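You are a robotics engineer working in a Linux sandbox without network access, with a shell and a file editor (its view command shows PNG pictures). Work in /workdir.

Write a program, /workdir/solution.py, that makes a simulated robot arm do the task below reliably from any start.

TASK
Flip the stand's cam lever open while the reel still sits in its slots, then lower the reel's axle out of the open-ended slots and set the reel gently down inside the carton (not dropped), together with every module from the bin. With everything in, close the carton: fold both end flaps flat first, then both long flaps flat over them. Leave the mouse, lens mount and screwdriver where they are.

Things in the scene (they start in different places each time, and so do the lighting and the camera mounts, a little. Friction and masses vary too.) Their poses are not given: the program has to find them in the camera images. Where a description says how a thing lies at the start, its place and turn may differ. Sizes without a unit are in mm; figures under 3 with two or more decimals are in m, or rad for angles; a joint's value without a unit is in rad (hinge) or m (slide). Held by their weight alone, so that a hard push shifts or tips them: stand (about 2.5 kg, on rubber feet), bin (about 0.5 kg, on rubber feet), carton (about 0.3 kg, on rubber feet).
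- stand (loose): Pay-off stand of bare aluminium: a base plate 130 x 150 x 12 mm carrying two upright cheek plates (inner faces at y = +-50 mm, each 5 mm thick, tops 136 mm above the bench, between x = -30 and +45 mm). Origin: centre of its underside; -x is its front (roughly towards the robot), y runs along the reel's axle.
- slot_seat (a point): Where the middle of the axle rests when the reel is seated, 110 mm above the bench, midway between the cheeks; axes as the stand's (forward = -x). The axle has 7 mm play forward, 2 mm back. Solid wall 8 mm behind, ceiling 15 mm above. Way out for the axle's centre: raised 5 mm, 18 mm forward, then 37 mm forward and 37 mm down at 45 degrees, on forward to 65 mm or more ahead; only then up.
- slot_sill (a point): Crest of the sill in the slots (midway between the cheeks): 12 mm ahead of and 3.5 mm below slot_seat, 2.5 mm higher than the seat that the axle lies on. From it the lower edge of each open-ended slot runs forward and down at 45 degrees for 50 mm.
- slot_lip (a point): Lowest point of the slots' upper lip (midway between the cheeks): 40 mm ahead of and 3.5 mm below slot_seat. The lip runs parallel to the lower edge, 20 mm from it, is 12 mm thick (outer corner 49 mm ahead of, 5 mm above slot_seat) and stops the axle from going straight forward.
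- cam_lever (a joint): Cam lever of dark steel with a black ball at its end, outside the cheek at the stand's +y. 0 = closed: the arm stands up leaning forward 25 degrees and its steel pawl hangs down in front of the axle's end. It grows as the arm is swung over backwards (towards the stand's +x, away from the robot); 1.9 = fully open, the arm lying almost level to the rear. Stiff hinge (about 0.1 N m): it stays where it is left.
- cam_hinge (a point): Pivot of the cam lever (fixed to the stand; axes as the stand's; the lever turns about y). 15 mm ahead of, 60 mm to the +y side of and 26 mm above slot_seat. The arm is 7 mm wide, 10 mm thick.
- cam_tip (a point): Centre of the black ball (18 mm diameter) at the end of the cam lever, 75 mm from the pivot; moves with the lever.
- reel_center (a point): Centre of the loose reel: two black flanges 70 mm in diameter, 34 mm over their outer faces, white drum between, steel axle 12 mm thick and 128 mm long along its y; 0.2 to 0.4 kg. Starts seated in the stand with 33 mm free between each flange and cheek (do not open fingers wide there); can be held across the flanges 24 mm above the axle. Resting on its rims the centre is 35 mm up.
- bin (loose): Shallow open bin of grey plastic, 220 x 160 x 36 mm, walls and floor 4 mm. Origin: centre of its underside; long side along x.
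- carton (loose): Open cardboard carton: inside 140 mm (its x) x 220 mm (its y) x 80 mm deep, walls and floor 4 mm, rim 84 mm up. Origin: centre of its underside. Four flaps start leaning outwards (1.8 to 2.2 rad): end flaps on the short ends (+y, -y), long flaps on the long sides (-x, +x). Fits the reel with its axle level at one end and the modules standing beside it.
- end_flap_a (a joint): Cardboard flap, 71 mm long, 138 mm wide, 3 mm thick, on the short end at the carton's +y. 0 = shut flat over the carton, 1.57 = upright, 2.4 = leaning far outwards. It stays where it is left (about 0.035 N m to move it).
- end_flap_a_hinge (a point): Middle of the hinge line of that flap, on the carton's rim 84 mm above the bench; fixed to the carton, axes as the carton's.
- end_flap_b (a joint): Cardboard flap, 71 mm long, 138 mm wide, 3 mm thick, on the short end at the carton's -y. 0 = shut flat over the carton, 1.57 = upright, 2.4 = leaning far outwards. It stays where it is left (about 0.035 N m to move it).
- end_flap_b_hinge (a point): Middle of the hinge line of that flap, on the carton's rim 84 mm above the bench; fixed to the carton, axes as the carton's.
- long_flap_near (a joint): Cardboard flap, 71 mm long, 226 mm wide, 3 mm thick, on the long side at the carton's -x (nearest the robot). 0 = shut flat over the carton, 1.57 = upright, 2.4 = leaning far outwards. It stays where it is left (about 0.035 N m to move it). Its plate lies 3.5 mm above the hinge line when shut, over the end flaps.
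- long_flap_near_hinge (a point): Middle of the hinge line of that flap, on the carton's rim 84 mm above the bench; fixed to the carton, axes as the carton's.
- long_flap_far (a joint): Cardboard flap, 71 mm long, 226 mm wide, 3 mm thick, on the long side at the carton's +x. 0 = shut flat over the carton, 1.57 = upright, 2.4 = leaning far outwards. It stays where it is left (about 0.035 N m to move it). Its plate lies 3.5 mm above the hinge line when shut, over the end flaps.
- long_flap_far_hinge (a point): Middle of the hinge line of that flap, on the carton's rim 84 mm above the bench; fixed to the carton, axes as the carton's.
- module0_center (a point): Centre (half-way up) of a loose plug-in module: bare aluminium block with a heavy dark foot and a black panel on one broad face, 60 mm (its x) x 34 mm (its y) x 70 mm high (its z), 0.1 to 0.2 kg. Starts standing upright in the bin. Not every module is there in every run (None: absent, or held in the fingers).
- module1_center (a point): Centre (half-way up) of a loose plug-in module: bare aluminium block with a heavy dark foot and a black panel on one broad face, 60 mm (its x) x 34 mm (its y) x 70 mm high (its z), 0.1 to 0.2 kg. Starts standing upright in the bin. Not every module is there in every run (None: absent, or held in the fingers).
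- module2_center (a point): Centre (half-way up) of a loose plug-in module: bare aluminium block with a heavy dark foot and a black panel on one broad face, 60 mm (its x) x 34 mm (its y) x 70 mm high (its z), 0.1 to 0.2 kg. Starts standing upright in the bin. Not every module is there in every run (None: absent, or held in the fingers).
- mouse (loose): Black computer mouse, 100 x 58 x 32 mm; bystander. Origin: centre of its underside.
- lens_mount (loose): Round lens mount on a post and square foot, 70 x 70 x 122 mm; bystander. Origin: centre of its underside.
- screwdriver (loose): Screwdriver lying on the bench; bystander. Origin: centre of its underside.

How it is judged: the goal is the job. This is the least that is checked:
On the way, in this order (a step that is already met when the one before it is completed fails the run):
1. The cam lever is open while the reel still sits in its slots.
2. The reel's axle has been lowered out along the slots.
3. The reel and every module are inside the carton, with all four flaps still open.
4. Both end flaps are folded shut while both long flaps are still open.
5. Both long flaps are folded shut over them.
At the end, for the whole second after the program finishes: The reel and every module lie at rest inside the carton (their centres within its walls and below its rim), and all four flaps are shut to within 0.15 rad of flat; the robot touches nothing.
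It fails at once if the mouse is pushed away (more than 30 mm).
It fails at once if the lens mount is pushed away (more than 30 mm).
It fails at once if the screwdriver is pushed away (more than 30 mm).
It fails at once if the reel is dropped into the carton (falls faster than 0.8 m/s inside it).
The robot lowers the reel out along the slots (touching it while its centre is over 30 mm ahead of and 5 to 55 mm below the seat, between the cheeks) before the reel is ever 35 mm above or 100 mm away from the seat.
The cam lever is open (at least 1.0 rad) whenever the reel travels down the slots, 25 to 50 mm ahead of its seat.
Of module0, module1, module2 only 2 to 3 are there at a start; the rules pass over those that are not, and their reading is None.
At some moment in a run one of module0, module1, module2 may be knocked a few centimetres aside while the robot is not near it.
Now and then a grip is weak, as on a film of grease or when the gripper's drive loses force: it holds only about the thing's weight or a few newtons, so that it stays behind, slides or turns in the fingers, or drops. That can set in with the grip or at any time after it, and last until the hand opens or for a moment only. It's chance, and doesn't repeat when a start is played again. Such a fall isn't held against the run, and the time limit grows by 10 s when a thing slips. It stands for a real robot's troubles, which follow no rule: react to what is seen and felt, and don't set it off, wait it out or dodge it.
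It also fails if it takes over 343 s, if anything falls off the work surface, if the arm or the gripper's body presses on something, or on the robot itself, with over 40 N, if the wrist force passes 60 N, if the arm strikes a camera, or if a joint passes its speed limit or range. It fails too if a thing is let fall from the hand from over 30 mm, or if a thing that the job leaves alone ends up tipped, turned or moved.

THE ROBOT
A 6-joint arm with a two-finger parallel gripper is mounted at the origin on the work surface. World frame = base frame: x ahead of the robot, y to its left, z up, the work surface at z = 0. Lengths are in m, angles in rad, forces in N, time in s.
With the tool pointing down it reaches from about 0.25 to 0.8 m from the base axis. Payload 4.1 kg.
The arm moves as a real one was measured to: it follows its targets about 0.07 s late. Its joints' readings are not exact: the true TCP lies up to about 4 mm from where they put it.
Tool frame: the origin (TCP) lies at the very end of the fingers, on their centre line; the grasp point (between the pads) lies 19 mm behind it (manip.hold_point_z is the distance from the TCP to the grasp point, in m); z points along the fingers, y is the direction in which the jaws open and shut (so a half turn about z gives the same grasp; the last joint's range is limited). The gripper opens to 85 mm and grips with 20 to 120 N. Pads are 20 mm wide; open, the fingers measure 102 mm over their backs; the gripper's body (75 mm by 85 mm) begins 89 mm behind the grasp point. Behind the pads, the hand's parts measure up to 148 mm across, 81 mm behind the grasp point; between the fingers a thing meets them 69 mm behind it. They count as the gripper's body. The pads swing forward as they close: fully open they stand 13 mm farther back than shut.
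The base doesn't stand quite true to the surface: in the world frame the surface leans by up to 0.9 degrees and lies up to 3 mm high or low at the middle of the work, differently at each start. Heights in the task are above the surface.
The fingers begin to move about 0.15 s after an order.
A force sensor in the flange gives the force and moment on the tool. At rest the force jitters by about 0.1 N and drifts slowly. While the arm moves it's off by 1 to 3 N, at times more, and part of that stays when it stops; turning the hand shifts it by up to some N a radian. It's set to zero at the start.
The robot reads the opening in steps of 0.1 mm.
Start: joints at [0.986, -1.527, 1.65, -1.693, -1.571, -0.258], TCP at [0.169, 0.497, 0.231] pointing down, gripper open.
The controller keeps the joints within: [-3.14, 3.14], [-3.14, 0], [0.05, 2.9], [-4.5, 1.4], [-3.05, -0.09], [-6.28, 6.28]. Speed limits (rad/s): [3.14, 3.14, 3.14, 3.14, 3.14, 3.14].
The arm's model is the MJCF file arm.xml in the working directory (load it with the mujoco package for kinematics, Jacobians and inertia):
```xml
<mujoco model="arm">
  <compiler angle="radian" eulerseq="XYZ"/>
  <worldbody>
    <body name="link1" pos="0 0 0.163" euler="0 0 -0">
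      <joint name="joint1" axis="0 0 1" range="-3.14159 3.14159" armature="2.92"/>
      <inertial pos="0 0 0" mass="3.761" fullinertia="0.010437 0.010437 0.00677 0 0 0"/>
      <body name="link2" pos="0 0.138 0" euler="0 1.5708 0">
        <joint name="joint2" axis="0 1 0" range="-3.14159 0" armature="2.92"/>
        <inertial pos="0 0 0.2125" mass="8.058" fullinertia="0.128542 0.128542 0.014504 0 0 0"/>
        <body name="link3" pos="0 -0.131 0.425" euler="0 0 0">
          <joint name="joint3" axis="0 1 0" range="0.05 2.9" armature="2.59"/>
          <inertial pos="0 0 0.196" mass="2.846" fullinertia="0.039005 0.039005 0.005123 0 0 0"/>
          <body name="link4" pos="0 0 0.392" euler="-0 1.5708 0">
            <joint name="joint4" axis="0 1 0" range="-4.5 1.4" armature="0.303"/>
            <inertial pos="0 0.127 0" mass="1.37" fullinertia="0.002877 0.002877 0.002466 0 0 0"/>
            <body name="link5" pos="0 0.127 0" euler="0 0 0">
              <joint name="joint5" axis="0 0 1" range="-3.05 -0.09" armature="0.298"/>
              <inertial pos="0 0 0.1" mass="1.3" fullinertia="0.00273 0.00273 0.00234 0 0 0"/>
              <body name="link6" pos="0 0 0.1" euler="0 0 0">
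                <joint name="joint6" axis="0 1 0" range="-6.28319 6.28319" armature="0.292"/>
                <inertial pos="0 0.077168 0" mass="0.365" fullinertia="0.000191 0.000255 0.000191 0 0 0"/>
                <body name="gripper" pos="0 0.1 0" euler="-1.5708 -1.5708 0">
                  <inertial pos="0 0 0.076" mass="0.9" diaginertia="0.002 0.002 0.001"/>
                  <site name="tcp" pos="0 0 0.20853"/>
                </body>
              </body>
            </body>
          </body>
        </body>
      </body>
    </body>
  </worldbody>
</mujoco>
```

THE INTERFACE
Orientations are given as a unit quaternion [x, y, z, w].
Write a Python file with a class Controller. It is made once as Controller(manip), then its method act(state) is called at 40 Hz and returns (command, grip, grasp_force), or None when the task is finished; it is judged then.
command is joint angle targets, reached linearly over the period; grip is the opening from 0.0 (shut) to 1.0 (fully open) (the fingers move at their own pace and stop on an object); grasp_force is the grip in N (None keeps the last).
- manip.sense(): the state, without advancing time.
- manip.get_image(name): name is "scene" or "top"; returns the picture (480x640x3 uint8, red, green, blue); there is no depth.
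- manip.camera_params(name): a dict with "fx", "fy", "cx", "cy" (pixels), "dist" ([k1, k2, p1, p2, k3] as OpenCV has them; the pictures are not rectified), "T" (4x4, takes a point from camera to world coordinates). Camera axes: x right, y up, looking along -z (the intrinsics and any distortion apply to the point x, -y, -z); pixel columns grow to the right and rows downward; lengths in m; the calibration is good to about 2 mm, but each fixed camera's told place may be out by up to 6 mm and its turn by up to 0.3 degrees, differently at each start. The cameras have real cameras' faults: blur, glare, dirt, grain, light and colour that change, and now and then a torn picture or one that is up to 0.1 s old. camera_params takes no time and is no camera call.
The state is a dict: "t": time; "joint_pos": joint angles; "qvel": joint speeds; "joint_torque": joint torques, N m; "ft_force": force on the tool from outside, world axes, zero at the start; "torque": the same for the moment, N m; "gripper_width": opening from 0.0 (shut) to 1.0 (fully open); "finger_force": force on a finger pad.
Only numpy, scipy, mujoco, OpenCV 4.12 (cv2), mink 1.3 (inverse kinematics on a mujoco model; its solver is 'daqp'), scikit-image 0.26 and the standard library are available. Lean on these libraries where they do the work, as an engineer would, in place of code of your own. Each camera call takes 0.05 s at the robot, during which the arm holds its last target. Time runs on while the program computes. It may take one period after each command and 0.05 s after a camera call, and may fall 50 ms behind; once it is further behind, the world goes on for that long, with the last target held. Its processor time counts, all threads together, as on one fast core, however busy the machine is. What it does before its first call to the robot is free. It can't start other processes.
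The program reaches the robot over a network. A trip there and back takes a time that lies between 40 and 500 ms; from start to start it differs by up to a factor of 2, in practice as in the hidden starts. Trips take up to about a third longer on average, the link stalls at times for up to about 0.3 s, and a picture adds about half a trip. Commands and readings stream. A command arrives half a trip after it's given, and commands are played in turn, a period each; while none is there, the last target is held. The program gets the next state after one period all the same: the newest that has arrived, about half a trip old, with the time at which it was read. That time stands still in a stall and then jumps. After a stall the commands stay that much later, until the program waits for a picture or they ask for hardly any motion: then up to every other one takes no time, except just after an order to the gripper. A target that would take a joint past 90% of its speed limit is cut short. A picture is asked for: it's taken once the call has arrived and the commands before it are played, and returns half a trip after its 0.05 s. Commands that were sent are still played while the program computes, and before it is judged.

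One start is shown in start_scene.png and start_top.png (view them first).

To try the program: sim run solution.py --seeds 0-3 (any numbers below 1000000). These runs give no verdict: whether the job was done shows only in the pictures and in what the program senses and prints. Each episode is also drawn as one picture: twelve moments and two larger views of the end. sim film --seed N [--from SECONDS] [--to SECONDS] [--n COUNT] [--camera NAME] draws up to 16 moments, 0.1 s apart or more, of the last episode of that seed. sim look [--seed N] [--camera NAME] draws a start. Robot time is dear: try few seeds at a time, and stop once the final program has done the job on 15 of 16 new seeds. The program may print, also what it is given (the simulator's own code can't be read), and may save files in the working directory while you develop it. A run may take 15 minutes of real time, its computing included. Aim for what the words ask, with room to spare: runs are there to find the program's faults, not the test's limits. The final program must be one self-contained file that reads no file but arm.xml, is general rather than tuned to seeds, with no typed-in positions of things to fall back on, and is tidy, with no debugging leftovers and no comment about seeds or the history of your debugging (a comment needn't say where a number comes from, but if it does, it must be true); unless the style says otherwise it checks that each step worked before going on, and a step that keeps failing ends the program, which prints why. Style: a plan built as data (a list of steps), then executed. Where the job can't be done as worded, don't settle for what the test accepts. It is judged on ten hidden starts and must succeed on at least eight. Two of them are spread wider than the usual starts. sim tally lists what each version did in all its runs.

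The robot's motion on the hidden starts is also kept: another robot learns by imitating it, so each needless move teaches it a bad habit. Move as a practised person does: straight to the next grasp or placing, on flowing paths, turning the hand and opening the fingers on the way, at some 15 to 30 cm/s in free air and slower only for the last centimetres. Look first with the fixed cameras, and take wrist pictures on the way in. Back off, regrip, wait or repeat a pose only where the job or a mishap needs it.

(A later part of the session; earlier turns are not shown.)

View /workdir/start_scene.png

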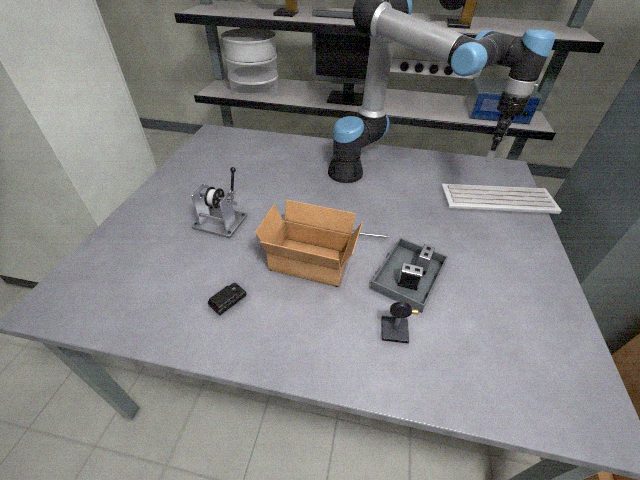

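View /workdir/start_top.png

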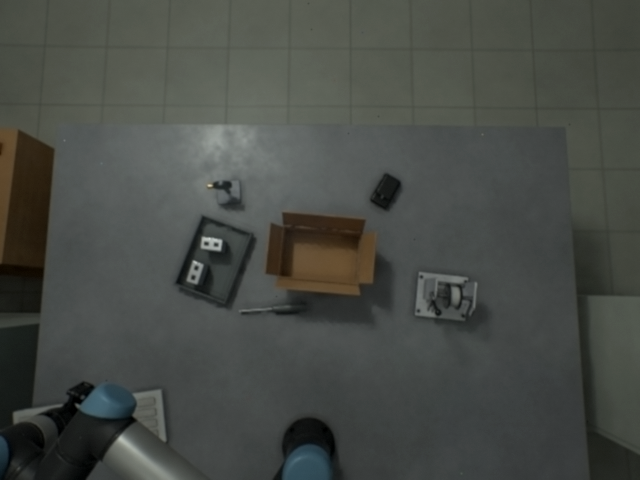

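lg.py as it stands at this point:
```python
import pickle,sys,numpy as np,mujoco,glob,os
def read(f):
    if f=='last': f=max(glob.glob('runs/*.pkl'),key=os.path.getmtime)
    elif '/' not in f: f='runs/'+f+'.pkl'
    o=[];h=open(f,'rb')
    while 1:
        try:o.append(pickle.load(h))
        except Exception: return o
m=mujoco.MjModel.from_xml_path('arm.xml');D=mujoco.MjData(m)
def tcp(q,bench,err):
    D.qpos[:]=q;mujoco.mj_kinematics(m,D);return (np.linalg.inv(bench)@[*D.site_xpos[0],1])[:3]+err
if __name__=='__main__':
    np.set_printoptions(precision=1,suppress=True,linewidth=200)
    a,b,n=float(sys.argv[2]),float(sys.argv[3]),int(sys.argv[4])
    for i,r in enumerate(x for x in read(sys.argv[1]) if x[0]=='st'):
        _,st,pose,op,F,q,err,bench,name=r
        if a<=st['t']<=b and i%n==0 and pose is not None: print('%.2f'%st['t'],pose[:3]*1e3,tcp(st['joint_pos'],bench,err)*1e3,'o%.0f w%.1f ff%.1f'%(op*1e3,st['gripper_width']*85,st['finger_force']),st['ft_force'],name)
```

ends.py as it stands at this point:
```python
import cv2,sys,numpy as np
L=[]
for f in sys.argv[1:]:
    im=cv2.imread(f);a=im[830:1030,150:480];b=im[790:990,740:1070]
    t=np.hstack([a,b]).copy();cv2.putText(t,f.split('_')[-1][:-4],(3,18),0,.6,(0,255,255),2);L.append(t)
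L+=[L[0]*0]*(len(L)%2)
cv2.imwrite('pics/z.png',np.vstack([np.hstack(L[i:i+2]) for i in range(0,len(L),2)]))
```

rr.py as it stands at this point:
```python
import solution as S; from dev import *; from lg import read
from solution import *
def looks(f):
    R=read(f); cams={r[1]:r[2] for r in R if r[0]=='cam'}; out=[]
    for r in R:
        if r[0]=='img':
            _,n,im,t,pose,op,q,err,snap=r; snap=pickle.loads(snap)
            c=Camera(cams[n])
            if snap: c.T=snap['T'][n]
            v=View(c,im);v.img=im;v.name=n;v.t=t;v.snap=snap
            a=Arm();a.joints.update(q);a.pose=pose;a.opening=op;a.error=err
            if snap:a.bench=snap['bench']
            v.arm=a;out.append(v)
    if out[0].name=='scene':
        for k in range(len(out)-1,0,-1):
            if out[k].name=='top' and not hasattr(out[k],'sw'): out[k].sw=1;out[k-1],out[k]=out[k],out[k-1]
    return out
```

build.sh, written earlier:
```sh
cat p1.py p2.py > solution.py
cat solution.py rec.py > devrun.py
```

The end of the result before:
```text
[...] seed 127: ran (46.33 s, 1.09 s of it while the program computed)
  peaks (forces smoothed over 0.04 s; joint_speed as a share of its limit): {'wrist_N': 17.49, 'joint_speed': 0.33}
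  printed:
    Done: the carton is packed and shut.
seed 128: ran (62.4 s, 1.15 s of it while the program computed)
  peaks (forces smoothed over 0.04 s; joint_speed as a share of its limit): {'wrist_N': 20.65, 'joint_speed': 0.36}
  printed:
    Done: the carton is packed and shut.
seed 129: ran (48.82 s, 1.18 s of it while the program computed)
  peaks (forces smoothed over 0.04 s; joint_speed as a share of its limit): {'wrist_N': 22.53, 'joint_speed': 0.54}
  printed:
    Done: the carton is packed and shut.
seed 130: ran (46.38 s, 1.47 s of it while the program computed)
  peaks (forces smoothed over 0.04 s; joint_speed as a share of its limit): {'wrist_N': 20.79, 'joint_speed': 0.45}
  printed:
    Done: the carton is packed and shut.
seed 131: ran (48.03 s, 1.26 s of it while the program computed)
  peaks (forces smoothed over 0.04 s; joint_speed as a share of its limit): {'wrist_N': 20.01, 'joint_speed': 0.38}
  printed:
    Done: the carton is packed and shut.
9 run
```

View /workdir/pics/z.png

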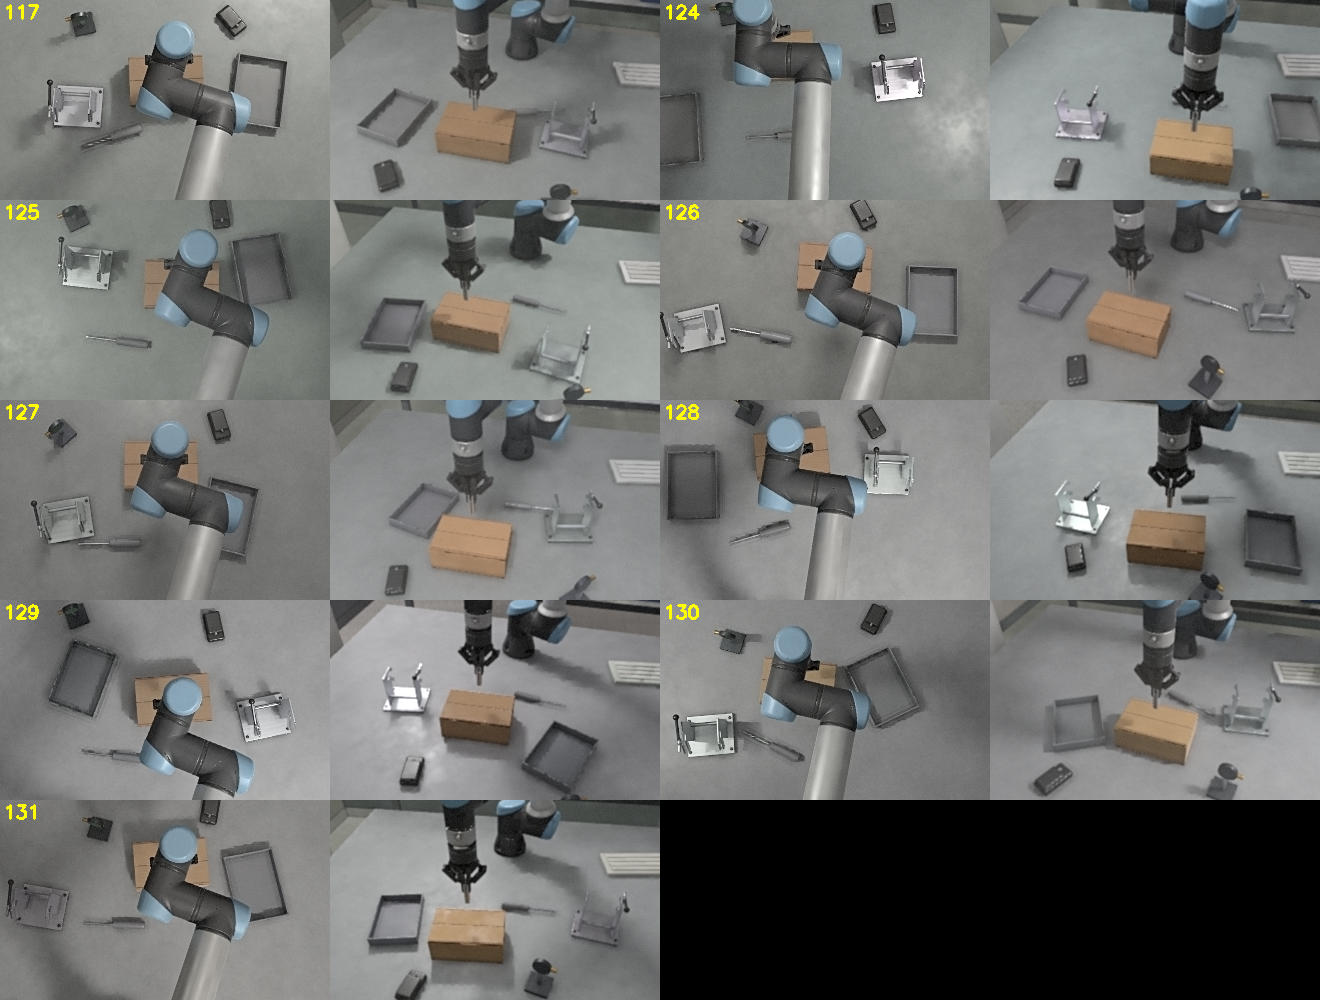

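```bash
cd /workdir && sim film --seed 125 --from 7.5 --to 11.5 --n 8; sim film --seed 117 --from 27.2 --to 30 --n 8; python - <<'E'
import cv2,glob,os,numpy as np
fs=sorted(glob.glob('/workdir/pics/part_*'),key=os.path.getmtime)[-2:]
print(fs,[cv2.imread(f).shape for f in fs])
E
sim run devrun.py --seeds 125 | tee b.txt; python lg.py $(grep -o 'runs/[0-9]*' b.txt | cut -c6-) 6.5 11 4
```

```text
picture: /workdir/pics/part_5_125.png
picture: /workdir/pics/part_6_117.png
['/workdir/pics/part_5_125.png', '/workdir/pics/part_6_117.png'] [(900, 1200, 3), (900, 1200, 3)]
seed 125: ran (47.23 s, 1.72 s of it while the program computed)
  peaks (forces smoothed over 0.04 s; joint_speed as a share of its limit): {'wrist_N': 21.62, 'joint_speed': 0.38}
  printed:
    runs/5769890969
      6.2 miss [-2.4  3.1] err [-5.6 -2.1 -0.4]
      16.7 miss [1.1 0.9] err [-6.7 -1.6 -0.1]
      24.6 miss [0.3 0.3] err [-7.  -1.5  0. ]
      35.2 miss [-1.8] err [-7.9 -2.2 -1.8]
      38.5 miss [-0.3] err [-7.9 -2.2 -2. ]
      41.9 miss [0.2] err [-7.9 -2.2 -1.8]
      45.1 miss [-0.4] err [-7.9 -2.2 -2.2]
    Done: the carton is packed and shut.
seed 125 drawn, picture: /workdir/pics/film_140_125.png
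1 run
7.03 [588.9 194.6 174.2] [588.7 194.5 174.9] o58 w58.0 ff0.0 [ 0.1 -2.6  0.2] pack_reel/take/follow
7.13 [590.1 195.  168.3] [588.7 194.5 174.9] o58 w58.0 ff0.0 [-0.3 -3.2 -0.2] pack_reel/take/follow
7.23 [590.6 195.1 161. ] [588.9 194.6 174.3] o58 w58.0 ff0.0 [-0.2 -2.9  0.5] pack_reel/take/follow
7.33 [590.6 195.1 154. ] [590.1 194.9 169.3] o58 w58.0 ff0.0 [ 0.1 -3.3  0.4] pack_reel/take/follow
7.40 [590.6 195.1 147. ] [590.5 195.1 164.2] o58 w58.0 ff0.0 [-0.7 -3.6 -0.3] pack_reel/take/follow
7.53 [590.6 195.1 140. ] [590.5 195.1 155.1] o58 w58.0 ff0.0 [ 0.3 -3.5 -1.6] pack_reel/take/follow
7.63 [590.6 195.1 133. ] [590.7 195.1 150.1] o58 w58.0 ff0.0 [ 0.4 -3.8  0.3] pack_reel/take/follow
7.73 [590.6 195.1 126.6] [590.6 195.1 143.1] o58 w58.0 ff0.0 [ 0.2 -3.4 -0.7] pack_reel/take/follow
7.83 [590.6 195.1 125. ] [590.6 195.1 136.1] o58 w58.0 ff0.0 [ 0.1 -3.2  0.3] pack_reel/take/follow
7.93 [590.6 195.1 125. ] [590.6 195.1 129.2] o0 w58.0 ff0.0 [-0.8 -3.1 -0.3] pack_reel/take/wait
8.03 [590.6 195.1 125. ] [590.5 195.1 125.2] o0 w58.0 ff0.0 [-0.3 -3.4 -0.3] pack_reel/take/wait
8.12 [590.6 195.1 125. ] [590.5 195.1 124.9] o0 w58.0 ff0.0 [-0.2 -3.6  0.1] pack_reel/take/wait
8.23 [590.6 195.1 125. ] [590.6 195.1 125. ] o0 w49.6 ff0.0 [-0.1 -3.  -0.1] pack_reel/take/wait
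8.33 [590.6 195.1 125. ] [590.6 195.2 125. ] o0 w34.8 ff2.1 [1.6 4.  2.2] pack_reel/take/wait
8.43 [590.6 195.1 126.4] [590.8 195.2 125.3] o0 w32.6 ff22.6 [ 0.8 -2.9  1.8] pack_reel/set_down/haul/follow
8.53 [588.8 195.4 129.8] [590.8 195.2 125.3] o0 w32.6 ff22.6 [ 1.1 -3.2  2. ] pack_reel/set_down/haul/follow
8.63 [584.  196.1 130. ] [590.4 195.1 125.8] o0 w32.6 ff22.1 [ 0.5 -3.3 -4. ] pack_reel/set_down/haul/follow
8.72 [579.  196.9 130. ] [589.4 195.2 128.6] o0 w32.6 ff22.1 [ 1.7 -3.3 -2.8] pack_reel/set_down/haul/follow
8.83 [574.1 197.6 129.8] [584.8 195.9 129.7] o0 w32.6 ff22.1 [ 0.5 -3.2 -2.9] pack_reel/set_down/haul/follow
8.93 [570.1 198.2 127.2] [579.8 196.7 129.7] o0 w32.6 ff22.1 [ 0.9 -3.  -3.3] pack_reel/set_down/haul/follow
9.03 [566.6 198.8 123.7] [575.3 197.4 129.6] o0 w32.6 ff22.1 [ 0.  -3.2 -2.9] pack_reel/set_down/haul/follow
9.12 [563.1 199.3 120.2] [571.  198.1 127.9] o0 w32.6 ff22.1 [ 0.3 -3.3 -2.9] pack_reel/set_down/haul/follow
9.22 [559.6 199.8 116.6] [567.7 198.6 124.7] o0 w32.6 ff22.1 [-0.4 -3.4 -2.5] pack_reel/set_down/haul/follow
9.32 [556.1 200.4 113.1] [563.9 199.1 120.9] o0 w32.6 ff22.1 [ 0.4 -3.3 -3.3] pack_reel/set_down/haul/follow
9.43 [552.6 200.9 109.6] [560.1 199.7 117. ] o0 w32.6 ff22.1 [ 0.5 -4.2 -2.4] pack_reel/set_down/haul/follow
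9.53 [549.1 201.4 106. ] [556.6 200.2 113.5] o0 w32.6 ff22.1 [ 0.  -3.1 -3.8] pack_reel/set_down/haul/follow
9.62 [545.6 202.  102.5] [553.4 200.7 110.2] o0 w32.6 ff22.1 [ 0.5 -3.7 -3.4] pack_reel/set_down/haul/follow
9.72 [542.1 202.5  99. ] [549.9 201.3 106.7] o0 w32.6 ff22.1 [ 0.6 -3.  -3.6] pack_reel/set_down/haul/follow
9.83 [538.6 203.   95.4] [546.1 201.8 102.9] o0 w32.6 ff22.1 [ 0.2 -3.2 -2.5] pack_reel/set_down/haul/follow
9.93 [534.5 203.7  93.1] [542.9 202.3  99.6] o0 w32.6 ff22.1 [ 0.4 -2.9 -2.9] pack_reel/set_down/haul/follow
10.03 [529.5 204.4  93. ] [539.1 202.9  95.8] o0 w32.6 ff22.1 [ 1.1 -3.5 -3. ] pack_reel/set_down/haul/follow
10.13 [524.6 205.2  93. ] [535.  203.5  93.1] o0 w32.6 ff22.1 [ 0.  -3.3 -3.6] pack_reel/set_down/haul/follow
10.23 [519.7 205.9  93.7] [530.2 204.2  92.6] o0 w32.6 ff22.1 [ 0.2 -3.6 -3.5] pack_reel/set_down/haul/follow
10.33 [515.9 206.5  99.1] [525.3 205.   92.7] o0 w32.6 ff22.1 [ 0.3 -3.1 -3.4] pack_reel/set_down/haul/follow
10.43 [515.5 206.5 112.6] [520.4 205.7  93.2] o0 w32.6 ff22.1 [ 0.5 -3.1 -3.6] pack_reel/set_down/haul/follow
10.53 [515.5 206.5 127.6] [516.1 206.3  97.2] o0 w32.6 ff22.1 [-0. -3. -5.] pack_reel/set_down/haul/follow
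10.63 [515.5 206.5 142.6] [515.1 206.5 109.3] o0 w32.6 ff22.1 [ 0.6 -3.9 -4.4] pack_reel/set_down/haul/follow
10.73 [515.5 206.5 157.7] [515.3 206.5 124.4] o0 w32.6 ff22.1 [ 0.1 -3.9 -3.3] pack_reel/set_down/haul/follow
10.83 [515.5 206.5 175.1] [515.3 206.5 139.4] o0 w32.6 ff22.1 [ 0.4 -2.8 -3.2] pack_reel/set_down/haul/follow
10.93 [515.5 205.2 194.3] [515.3 206.5 154.4] o0 w32.6 ff22.1 [ 0.5 -3.7 -3.9] pack_reel/set_down/haul/follow
```

```bash
cd /workdir && python - <<'E'
import cv2,numpy as np
o=[]
for f,(x0,x1,y0,y1) in (('pics/part_5_125.png',(200,300,90,200)),('pics/part_6_117.png',(80,180,70,180))):
    im=cv2.imread(f);T=[cv2.resize(im[r*300+y0:r*300+y1,c*400+x0:c*400+x1],None,fx=3.5,fy=3.5,interpolation=cv2.INTER_CUBIC) for r in range(3) for c in range(3)][:8]
    o+=[np.hstack(T[:4]),np.hstack(T[4:])]
cv2.imwrite('pics/z.png',np.vstack(o))
E
```

View /workdir/pics/z.png

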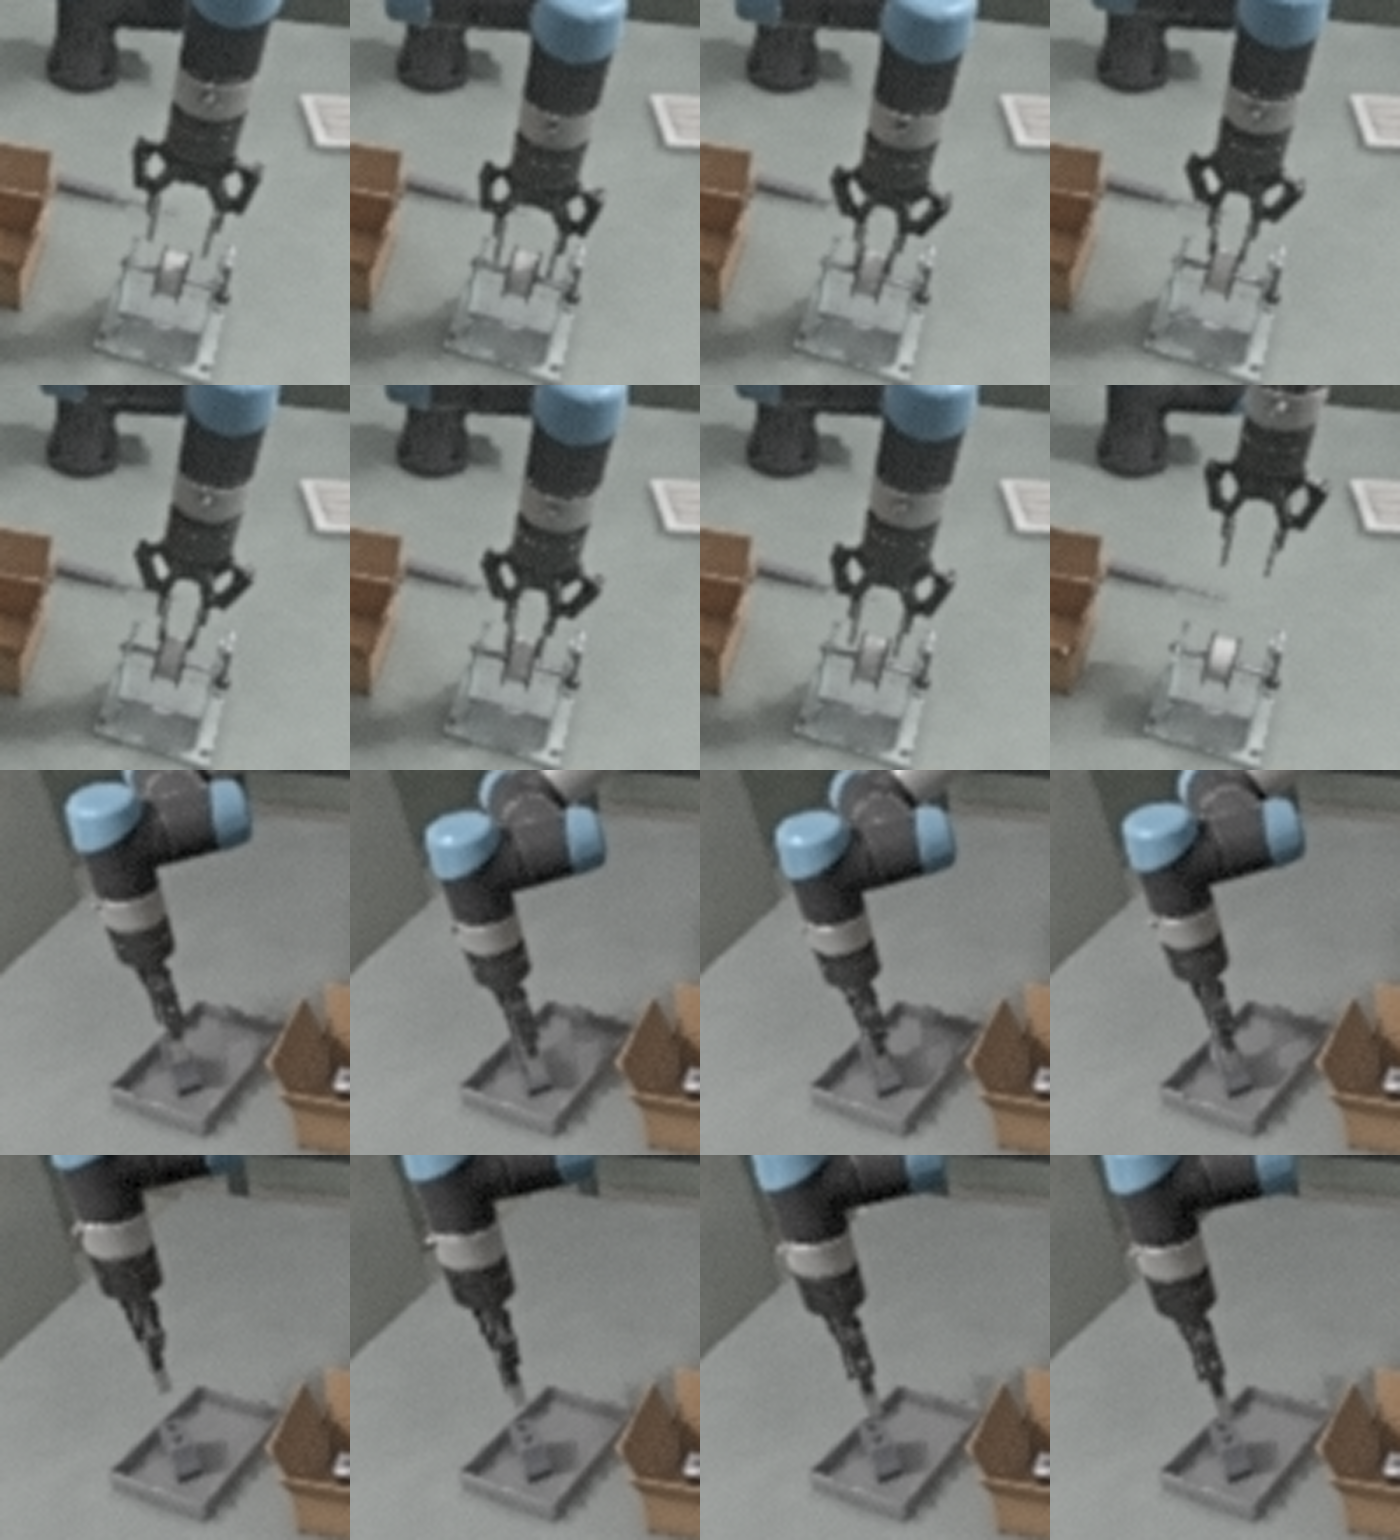

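```bash
cd /workdir && for f in dD; do l=$(tail -n1 $f.py); cat devrun.py drop.py > $f.py; echo "$l" >> $f.py; done
cat >> dD.py <<'E'
_F=Controller
class Controller(_F):
    def level_reel(s):
        print('  LEVEL',np.round(s.world.reel.pose*1e3)); yield from super().level_reel()
    def act(s,st):
        if s.world and s.world.reel.packed and s.world.trusted: print('  reel packed');return None
        return super().act(st)
E
sim run dD.py --seeds 13,12,16,18 | tee b.txt | grep -v " miss \|drawn"; python ends.py $(grep -o '/workdir/pics/.*png' b.txt)
```

View /workdir/pics/z.png

```text
seed 13: ran (44.04 s, 9.43 s of it while the program computed)
  peaks (forces smoothed over 0.04 s; joint_speed as a share of its limit): {'wrist_N': 16.86, 'joint_speed': 0.3}
  printed:
    runs/5884310796
      DROP 13.5 [ 442. -292.  229. -294.]
    14.1 s, pack the reel: it slipped out of the fingers
      LEVEL [ 433. -258.   40. -224.]
      reel packed
seed 12: stopped at 22.87 s: the force at the wrist passed 60 N (22.87 s, 5.92 s of it while the program computed)
  peaks (forces smoothed over 0.04 s; joint_speed as a share of its limit): {'wrist_N': 61.59, 'joint_speed': 0.26}
  printed:
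    runs/5884173903
      DROP 13.1 [ 567. -192.  219.  282.]
    13.6 s, pack the reel: it slipped out of the fingers
seed 16: ran (34.33 s, 5.4 s of it while the program computed)
  peaks (forces smoothed over 0.04 s; joint_speed as a share of its limit): {'wrist_N': 17.57, 'joint_speed': 0.31}
  printed:
    runs/5884174282
      DROP 13.3 [ 507. -295.  219. -275.]
    13.8 s, pack the reel: it slipped out of the fingers
      reel packed
seed 18: ran (21.45 s, 5.8 s of it while the program computed)
  peaks (forces smoothed over 0.04 s; joint_speed as a share of its limit): {'wrist_N': 4.78, 'joint_speed': 0.27}
  printed:
    runs/5884151512
      DROP 13.2 [568. -92. 220. 282.]
    13.7 s, pack the reel: it slipped out of the fingers
      reel packed
4 run
```

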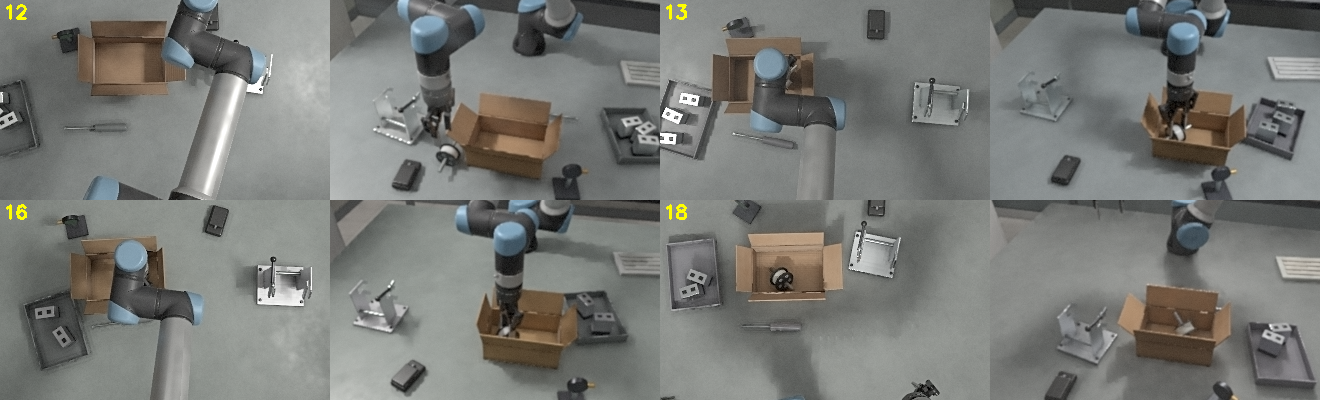

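```bash
cd /workdir && export OMP_NUM_THREADS=1 OPENBLAS_NUM_THREADS=1; python lg.py 5884173903 22.3 23 4; python - <<'E'
from rr import *
R=read('5884173903');s=looks('5884173903')[-1].snap;r=[r for r in R if r[0]=='st'][-1]
print(r[2]*1e3,hand_at(r[2],r[3]).clearance(carton_shape(s['carton'],s['flaps'])),hand_at(r[2],r[3]).clearance(STAND.at(s['stand'])+lever_shape(s['stand'],s['lever'])))
E
grep -n "def pack_reel" -A22 p2.py
```

```text
22.36 [ 695.9 -122.7  157.5] [ 662.1 -131.8  174.7] o58 w58.0 ff0.0 [ 0.  -0.6  1.3] pack_reel/look_at_reel/follow
22.46 [ 699.4 -121.8  143.1] [ 683.4 -126.2  169.6] o58 w58.0 ff0.0 [ 1.7 -0.   1.5] pack_reel/look_at_reel/follow
22.56 [ 699.6 -121.7  128.1] [ 695.  -122.9  158.7] o58 w58.0 ff0.0 [ 0.4 -0.4  0.2] pack_reel/look_at_reel/follow
22.65 [ 699.6 -121.7  113.3] [ 699.  -121.8  145.9] o58 w58.0 ff0.0 [0.8 0.6 0. ] pack_reel/look_at_reel/follow
22.75 [ 699.6 -121.7  102.6] [ 700.9 -124.1  133.9] o58 w58.0 ff3.9 [ 0.8 -6.2  9.8] pack_reel/look_at_reel/follow
[ 699.64571456 -121.71763742  100.58020469 1449.59919691] [-0.00972924] [0.05]
862:    def pack_reel(self):
863-        arm, world, reel = self.arm, self.world, self.world.reel
864-        if np.linalg.norm(arm.pose[:3] - self.reel_hover()[:3]) > 20 * MM:
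865-            legs = route(arm.pose, self.reel_hover(), world.solids(), 55 * MM, opening=REEL_GRIP.opening)
866-            yield from self.look_at_reel(legs)
867-        if reel.fallen:
868-            self.check_room(reel, self.hand_for(reel.pose, REEL_GRIP), REEL_GRIP.opening)
869-        place = choose_place(world, reel, REEL_GRIP)
870-        if place is None:
871-            raise self.no_room()
872-        seated = world.seated
873-        load = yield from self.take(reel, REEL_GRIP, 0.07)
874-        if seated:
875-            turn = pose_frame(world.stand)[:3, :3]
876-            load.way_out = [Leg(arm.pose + (*turn @ point, 0), CAREFUL, 2 * MM) for point in SLOT_PATH]
877-            load.way_out[-1].blend = 8 * MM
878-            load.way_out.append(Leg(raised(load.way_out[-1].pose, 70 * MM), STEADY))
879-        start = load.way_out[-1].pose if seated else arm.pose
880-        yield from self.set_down(load, load.way_out + self.way_in(load, start, place), place)
881-
882-    # ---- closing the carton
883-
884-    def fold_flap(self, pair):
```

```bash
cd /workdir && python - <<'E'
s=open('p2.py').read()
c='''        if reel.fallen:
            self.check_room(reel, self.hand_for(reel.pose, REEL_GRIP), REEL_GRIP.opening)
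'''
s=s.replace(c,'')
k='''        if np.linalg.norm(arm.pose[:3] - self.reel_hover()[:3]) > 20 * MM:
'''
s=s.replace(k,c+k)
open('p2.py','w').write(s)
E
sh build.sh; sed -n '/^# -* the job/,$p' solution.py; grep -n "seed\|pickle\|open(" solution.py
```

```text
# ---------------------------------------------------------------- the job

REEL_GRIP = Grip(np.append(mm(0, 0, 15), 0), 34 * MM, 58 * MM)
SLOT_PATH = mm((0, 0, 5), (-18, 0, 5), (-55, 0, -32), (-76, 0, -32))  # of the axle, from its seat
LEVER_OPEN = 1.72
FINGER_HALF = 10 * MM
PAD_STIFFNESS = 17 / MM  # N of grip per m of opening


@dataclass
class Load:
    """An item in the hand: where it was taken, the legs that lead clear of there, the width read."""
    item: Item
    grip: Grip
    start: np.ndarray
    width: float
    way_out: list = field(default_factory=list)

    @property
    def hang(self):
        return self.grip.hand[2] - self.item.body.corners()[..., 2].min()


@dataclass
class Step:
    name: str
    run: Callable
    done: Callable
    failures_left: int = 3


class Controller:
    def __init__(self, manip):
        self.manip, self.arm = manip, Arm()
        self.cameras, self.world, self.finished = None, None, False
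        self.looked_again = False  # with both cameras, for the module that is to be taken next
        self.job = self.execute(self.plan())

    def act(self, state):
        self.arm.update(state)
        return None if next(self.job, "over") == "over" else self.arm.command

    def plan(self):
        def shut(pair):
            return lambda: all(self.world.flaps[i] < FLAP_SHUT for i in pair)

        return [
            Step("find the things", self.survey, lambda: self.world is not None and self.world.trusted),
            Step("open the cam lever", self.open_lever, lambda: self.world.lever > 1.3 or not self.world.seated),
            Step("level a fallen reel", self.level_reel,
                 lambda: self.world.reel.body is REEL or self.world.reel.packed),
            Step("pack the reel", self.pack_reel, lambda: self.world.reel.packed, 5),
            Step("pack the modules", self.pack_module, lambda: not self.world.loose, 8),
            Step("fold the end flaps", partial(self.fold_flap, (0, 1)), shut((0, 1))),
            Step("fold the long flaps", partial(self.fold_flap, (2, 3)), shut((2, 3))),
            Step("lift the hand clear", self.lift_clear, lambda: self.finished),
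        ]

    def execute(self, plan):
        """Always runs the first step that is not done, so one that comes undone is taken up again."""
        while step := next((step for step in plan if not step.done()), None):
            try:
                yield from step.run()
            except Failure as failure:
                step.failures_left -= 1
                print(f"{self.arm.state['t']:.1f} s, {step.name}: {failure}")
                if step.failures_left == 0:
                    print(f"Stopped: could not {step.name}: {failure}.")
                    return
        print("Done: the carton is packed and shut.")

    def mishap(self, why):
        """A failure after which everything has to be looked for again."""
        self.world.trusted = False
        return Failure(why)

    # ---- looking

    def look(self, *names):
        """Views from the named cameras, once the arm has come to rest.

        The scene picture is taken first: a module's remembered looks are then never newer than its pose.
        """
        yield from self.arm.wait(3 * DT)
        images = {name: self.manip.get_image(name) for name in ("scene", "top") if name in names}
        return [View(self.cameras[name], images[name]) for name in names]

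    def way_back(self, hang=0.0):
        """Legs that take the arm out from under the top camera."""
        pose = self.arm.pose
        y = np.copysign(np.clip(abs(pose[1]), 0.25, 0.4), pose[1])
        return route(pose, np.array([0.22, y, 0.22, pose[3]]), self.world.solids(), 70 * MM, hang)

    def survey(self):
        if self.world is None:
            self.cameras = {name: Camera(self.manip.camera_params(name)) for name in ("top", "scene")}
            self.world = World((yield from self.look("top", "scene")))
            self.arm.work_on(self.world.bench)
        else:
            yield from self.arm.follow(self.way_back())
            self.world.recover((yield from self.look("top", "scene")), self.arm.shape())
            self.world.trusted = True

    def sight_hand(self, scene):
        """Corrects the arm's pose by where the hand is in the picture."""
        arm, solids = self.arm, self.world.solids()
        ray = scene.camera.eye - arm.pose[:3] - (0, 0, 0.1)
        across = np.linalg.svd(ray[None])[2][1:]
        hand, shifts = hand_at(arm.pose, arm.opening), square(14 * MM, 2 * MM)[:, :2]
        miss = shifts[evidence([scene], hand, solids, shifts @ across).argmax()]
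        miss = refine([scene], lambda m: hand.moved(frame(m @ across)), miss, mm(5, 5), solids)
        if evidence([scene], hand.moved(frame(miss @ across)), solids)[0] > 0.25:
            arm.correct(across, miss, 1.2 * MM)

    # ---- picking and placing

    def hand_for(self, pose, grip):
        if not 0.22 < np.linalg.norm(pose[:2]) < 0.9:
            raise Failure("it is out of reach")
        return self.arm.facing(offset(pose, grip.hand[:3], grip.hand[3]))

    def check_room(self, item, hand, opening):
        if hand_at(hand, opening).clearance(self.world.solids(item), DESCENT).min() < 2 * MM:
            raise Failure("there is no room for the fingers")

    def take(self, item, grip, speed):
        """Goes down from just above the item and grips it; returns the load."""
        arm, goal = self.arm, self.hand_for(item.pose, grip)
        if item.fallen:
            yield from self.feel_way_down(item, grip, goal)
        else:
            yield from arm.follow([Leg(raised(goal, 42 * MM), STEADY, opening=grip.opening), Leg(goal, speed)])
        arm.opening = 0.0
        yield from arm.wait(1.5, lambda: arm.width < grip.width - 6 * MM
                            or (arm.width < grip.width + 2 * MM and arm.squeeze > 0.7 * GRIP_FORCE))
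        if abs(arm.width - grip.width) > 5 * MM or arm.squeeze < 0.5 * GRIP_FORCE:
            why = f"no firm grip ({arm.width / MM:.0f} mm, {arm.squeeze:.0f} N)"
            missed = abs(arm.width - grip.width) > 5 * MM
            yield from self.let_go(grip.opening)
            raise self.mishap(why) if missed else Failure(why)
        item.placed = False
        return Load(item, grip, arm.pose, arm.width)

    def feel_way_down(self, item, grip, goal):
        """Creeps down round a fallen item, whose pose is less sure.

        If a finger lands on it, it is taken to lie farther towards that finger.
        """
        arm = self.arm
        gap = item.shape.corners()[..., 2].max() - setback(grip.opening) - goal[2] + 6 * MM
        yield from arm.follow([Leg(raised(goal, gap + 15 * MM), STEADY, opening=grip.opening),
                               Leg(raised(goal, gap), CAREFUL)])
        yield from arm.wait(0.5)
        free = arm.moment
        if (yield from arm.creep(gap, 0.9 * MM, Feeler(arm).touch)):
            yield from arm.wait(0.3)
            along, jaws = pose_frame(arm.pose)[:3, :2].T
            item.pose = item.pose + (*np.sign((arm.moment - free) @ along) * 12 * MM * jaws, 0)
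            raise Failure("a finger came down on it")

    def let_go(self, opening):
        self.arm.opening = opening
        yield from self.arm.wait(0.25)

    def slipped(self, load):
        return self.arm.width < load.width - 5 * MM or self.arm.squeeze < 0.5

    def check_hold(self, load):
        """Fails if the load has left the fingers, noting where to look for it."""
        arm, item = self.arm, load.item
        if not self.slipped(load):
            return
        arm.opening = load.grip.release
        carried = np.linalg.norm((arm.felt - load.start[:3])[:2])
        item.placed = carried < 65 * MM
        if carried < 10 * MM and item is not self.world.reel:
            raise Failure("it stayed behind")
        if not item.placed:
            item.pose, item.looks = np.append(arm.felt, arm.pose[3]), None
        raise self.mishap("it slipped out of the fingers")

    def haul(self, load, legs, landing=None):
        """Follows the legs with the load; on the landing leg the grip is eased to soften the touch."""
        arm, feeler, bumps = self.arm, Feeler(self.arm), []

        def stop(leg):
            if leg is landing and arm.opening == 0:
                arm.opening = arm.width + max(arm.squeeze - GRIP_FORCE / 2, 0) / PAD_STIFFNESS
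            if feeler.bump():
                bumps.append(leg)
            return self.slipped(load) or bumps

        yield from arm.follow(legs, stop)
        self.check_hold(load)
        if bumps and bumps[0] is not landing:
            yield from self.put_back(load, bumps[0])
            raise self.mishap("it ran into something")
        return feeler, bool(bumps)

    def put_back(self, load, bumped=None):
        """Returns the load to where it was taken from."""
        arm, out = self.arm, load.way_out
        if bumped in out:
            legs = out[:out.index(bumped)][::-1]
        else:
            clear = out[-1].pose if out else raised(load.start, 24 * MM)
            legs = route(arm.pose, clear, self.world.solids(), 65 * MM, load.hang) + out[::-1]
        yield from arm.follow([Leg(leg.pose, leg.speed, 2 * MM if leg in out else leg.blend) for leg in legs]
                              + [Leg(raised(load.start, 4 * MM), CAREFUL)])
        yield from arm.creep(45 * MM, 1.3 * MM, Feeler(arm).touch)
        yield from self.let_go(load.grip.release)
        load.item.placed = True

    def way_in(self, load, start, place):
        """Legs that end with the load a little above its place in the carton."""
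        above = raised(self.hand_for(place, load.grip), 24 * MM)
        return route(start, above, self.world.solids(), 65 * MM, load.hang)

    def set_down(self, load, legs, place):
        """Follows the legs into the carton, lowers the load until it is felt to rest, and lets go."""
        item, landing = load.item, Leg(raised(legs[-1].pose, -20 * MM), CAREFUL)
        legs[-1].blend = 2 * MM
        feeler, landed = yield from self.haul(load, legs + [landing], landing)
        if not landed:
            landed = yield from self.arm.creep(14 * MM, 2.2 * MM, lambda: feeler.touch() or self.slipped(load))
        self.check_hold(load)
        yield from self.let_go(load.grip.release)
        item.pose, item.placed, item.packed, item.fallen, item.looks = place, True, True, False, None
        if not landed:
            raise self.mishap("it did not meet the carton's floor")

    def no_room(self):
        """A failure for want of room; has the packed module that is most astray packed again."""
        world = self.world
        packed = [module for module in world.modules if module.packed]
        if packed:
            astray = [np.linalg.norm(world.row() - relative(world.carton, m.pose)[:3], axis=1).min() for m in packed]
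            packed[np.argmax(astray)].packed = False
        return Failure("there is no room for it in the carton")

    def pack_module(self):
        arm, world = self.arm, self.world
        module = choose_module(world)
        mark, grip = choose_module_grip(module, world.solids(module))
        if mark < 0:
            raise Failure("there is no room for the fingers")
        hover = raised(self.hand_for(module.pose, grip), 85 * MM)  # high enough not to hide the module
        yield from arm.follow(route(arm.pose, hover, world.solids(), 55 * MM, opening=grip.opening))
        scene, = yield from self.look("scene")
        self.sight_hand(scene)
        sure = self.looked_again or world.in_carton(module.pose)
        self.looked_again = not sure and not world.track(world.loose, [scene], arm.shape())
        if self.looked_again:
            raise self.mishap("a module is not seen where it was")
        mark, grip = choose_module_grip(module, world.solids(module))
        if mark < 0:
            raise Failure("something is now in the way of the fingers")
        place = choose_place(world, module, grip)
        if place is None:
            raise self.no_room()
        load = yield from self.take(module, grip, 0.1)
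        if any(other.packed for other in world.modules) and not world.in_carton(module.pose):
            place = yield from self.check_place(load, place)
        yield from self.set_down(load, self.way_in(load, arm.pose, place), place)

    def check_place(self, load, place):
        """Carries the load to just short of its place and looks whether the packed modules have moved.

        Returns the place, or another one if they have.
        """
        arm, world = self.arm, self.world
        *legs, top, _ = self.way_in(load, arm.pose, place)
        back = (load.start - top.pose) * (1, 1, 0, 0)
        legs = [leg for leg in legs if np.linalg.norm((leg.pose - top.pose)[:2]) > 80 * MM]
        yield from self.haul(load, legs + [Leg(top.pose + back / np.linalg.norm(back) * 60 * MM)])
        views = yield from self.look("scene")
        cover = arm.shape() + load.item.body.at(offset(arm.pose, (0, 0, -load.hang), -load.grip.hand[3]))
        if all(world.sight(module, views, cover) is not None for module in world.modules if module.packed):
            return place
        print(f"{arm.state['t']:.1f} s: a module has moved in the carton")
        yield from self.haul(load, self.way_back(load.hang))
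        try:
            world.recover((yield from self.look("top", "scene")), arm.shape(), load.item)
            place = choose_place(world, load.item, load.grip)
            if place is None:
                raise self.no_room()
        except Failure:
            yield from self.put_back(load)
            raise
        return place

    def open_lever(self):
        """Sweeps the lever over with the nearly shut fingertips, then looks from above the reel."""
        arm, world = self.arm, self.world

        def at(angle, gap=0.0):
            """The hand's pose with its rear corner on the lever's arm."""
            corner = apply(frame(PIVOT, (0, angle - LEVER_LEAN, 0)), mm(-3.5, 0, 56))
            return arm.facing(offset(world.stand, corner - (FINGER_HALF + gap, 0, 0)))

        legs = route(arm.pose, at(min(world.lever, 0.6), 28 * MM), world.solids(), 50 * MM, opening=4 * MM)
        legs[-1].blend = 10 * MM
        legs += [Leg(at(angle), 0.1, 5 * MM) for angle in np.linspace(LEVER_LEAN + 0.2, LEVER_OPEN, 7)]
        legs[-1].blend = MM
        legs.append(Leg(raised(legs[-1].pose, 22 * MM), STEADY))
        yield from self.look_at_reel(legs + [Leg(self.reel_hover(), STEADY, opening=REEL_GRIP.opening)])
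        if world.lever <= 1.3:
            raise Failure(f"the lever stands at {world.lever:.2f} rad")

    def reel_hover(self):
        return raised(self.hand_for(self.world.reel.pose, REEL_GRIP), 48 * MM)

    def look_at_reel(self, legs):
        """Goes to just above the reel, checks the stand, and looks for a module that was overlooked."""
        arm, world = self.arm, self.world
        yield from arm.follow(legs)
        views = yield from self.look("top", "scene")
        self.sight_hand(views[1])
        cover = arm.shape()
        if not world.seated:
            others = cover + world.solids(world.reel)
            world.reel.pose, score = locate(views, REEL.at, world.reel.pose, 20 * MM, 0.1, others)
            world.reel.placed = score > REEL_SEEN
            if not world.reel.placed:
                raise self.mishap("the reel is no longer where it was")
            return
        world.track_stand(views, cover, 5 * MM)
        if not world.reel.placed:
            raise self.mishap("the reel is not in its seat")
        searching = world.track(world.loose, views, cover) and len(world.modules) < 3
        overlooked = world.find_standing(views, world.source, 0.16, cover) if searching else None
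        for module in world.modules:
            module.placed = True  # one that is hidden from here is looked for when its turn comes
        if overlooked is not None:
            world.modules.append(Item(overlooked, MODULE))
            world.put(world.modules[-1], overlooked, views[1])

    def level_reel(self):
        """Tips a reel that has fallen aslant back onto both rims, by the raised end of its axle."""
        arm, world, reel = self.arm, self.world, self.world.reel
        pressed = self.hand_for(reel.pose, Grip(np.append(mm(0, 50, 13), 0), 0, 0))
        self.check_room(reel, pressed, 0)
        yield from arm.follow(route(arm.pose, raised(pressed, 40 * MM), world.solids(), 25 * MM, opening=0.0)
                              + [Leg(pressed, CAREFUL)])
        world.trusted = False
        yield from self.survey()
        if reel.body is not REEL:
            raise Failure("it is still aslant")

    def pack_reel(self):
        arm, world, reel = self.arm, self.world, self.world.reel
        if reel.fallen:
            self.check_room(reel, self.hand_for(reel.pose, REEL_GRIP), REEL_GRIP.opening)
        if np.linalg.norm(arm.pose[:3] - self.reel_hover()[:3]) > 20 * MM:
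            legs = route(arm.pose, self.reel_hover(), world.solids(), 55 * MM, opening=REEL_GRIP.opening)
            yield from self.look_at_reel(legs)
        place = choose_place(world, reel, REEL_GRIP)
        if place is None:
            raise self.no_room()
        seated = world.seated
        load = yield from self.take(reel, REEL_GRIP, 0.07)
        if seated:
            turn = pose_frame(world.stand)[:3, :3]
            load.way_out = [Leg(arm.pose + (*turn @ point, 0), CAREFUL, 2 * MM) for point in SLOT_PATH]
            load.way_out[-1].blend = 8 * MM
            load.way_out.append(Leg(raised(load.way_out[-1].pose, 70 * MM), STEADY))
        start = load.way_out[-1].pose if seated else arm.pose
        yield from self.set_down(load, load.way_out + self.way_in(load, start, place), place)

    # ---- closing the carton

    def fold_flap(self, pair):
        """Folds the nearer open flap of the pair with the shut fingertips and presses it flat."""
        arm, world = self.arm, self.world
        i = min((i for i in pair if world.flaps[i] >= FLAP_SHUT),
                key=lambda i: np.linalg.norm(FLAPS[i].hinge(world.carton)[:2] - arm.pose[:2]))
        flap, angle = FLAPS[i], world.flaps[i]
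        hinge, skin, radius = flap.hinge(world.carton), (flap.lift + 1.5) * MM, 57 * MM
        yaw = arm.facing(hinge, np.pi / 2)[3]
        half = FINGER_HALF if abs(wrap(yaw - hinge[3], np.pi)) < 0.1 else 8 * MM

        def at(a, side, gap=0.0):
            """The hand's pose with the fingers against the flap's outer face, the flap at angle a."""
            if a > np.pi / 2:
                x, z = 71 * MM * np.cos(a), max(71 * MM * np.sin(a) - 14 * MM, 128 * MM - hinge[2] - skin * np.cos(a))
            else:
                x, z = radius * np.cos(a), radius * np.sin(a)
            point = (x - skin * np.sin(a) - half - gap, side, z + skin * np.cos(a))
            return np.append(offset(hinge, point)[:3], yaw)

        stand, gap = STAND.at(world.stand) + lever_shape(world.stand, world.lever), 11 * MM
        side = max(span(flap.half - 20, 7) * MM, key=lambda side: min(
            hand_at(at(angle, side, gap), 0).clearance(stand)[0], 15 * MM) - 0.05 * abs(side))
        flat, doubt = at(0, side), 3.5 * np.sqrt(arm.doubt[2, 2])
        start = at(angle, side, gap) if angle > 0.5 else raised(flat, 45 * MM)
        approach = route(arm.pose, start, world.solids(), 25 * MM, opening=0.0)
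        approach[-1].blend = 4 * MM
        sweep = [Leg(at(a, side), 0.13, 5 * MM) for a in np.linspace(angle, 0.25, 11)[1:] if angle > 0.5]
        feeler = Feeler(arm)
        blocked = yield from arm.follow(approach + sweep + [Leg(raised(flat, doubt), CAREFUL)],
                                        lambda leg: feeler.bump() and leg not in approach)
        if not blocked and not (yield from arm.creep(2 * doubt + 4 * MM, 1.8 * MM, feeler.touch)):
            raise self.mishap(f"the {flap.name} was not felt")
        height = arm.felt[2] - flat[2]
        if abs(height) > doubt + 3 * MM or np.linalg.norm((arm.felt - flat[:3])[:2]) > 10 * MM:
            raise self.mishap(f"the {flap.name} is held up")
        arm.correct([(0, 0, 1)], [-height], 0.5 * MM)
        world.flaps[i] = 0.0

    def lift_clear(self):
        arm = self.arm
        yield from arm.follow([Leg(raised(arm.pose, 80 * MM))])
        if not (yield from arm.wait(1.5, lambda: abs(arm.felt[2] - arm.pose[2]) < 10 * MM)):
            raise Failure("the hand did not rise")
        self.finished = True
```

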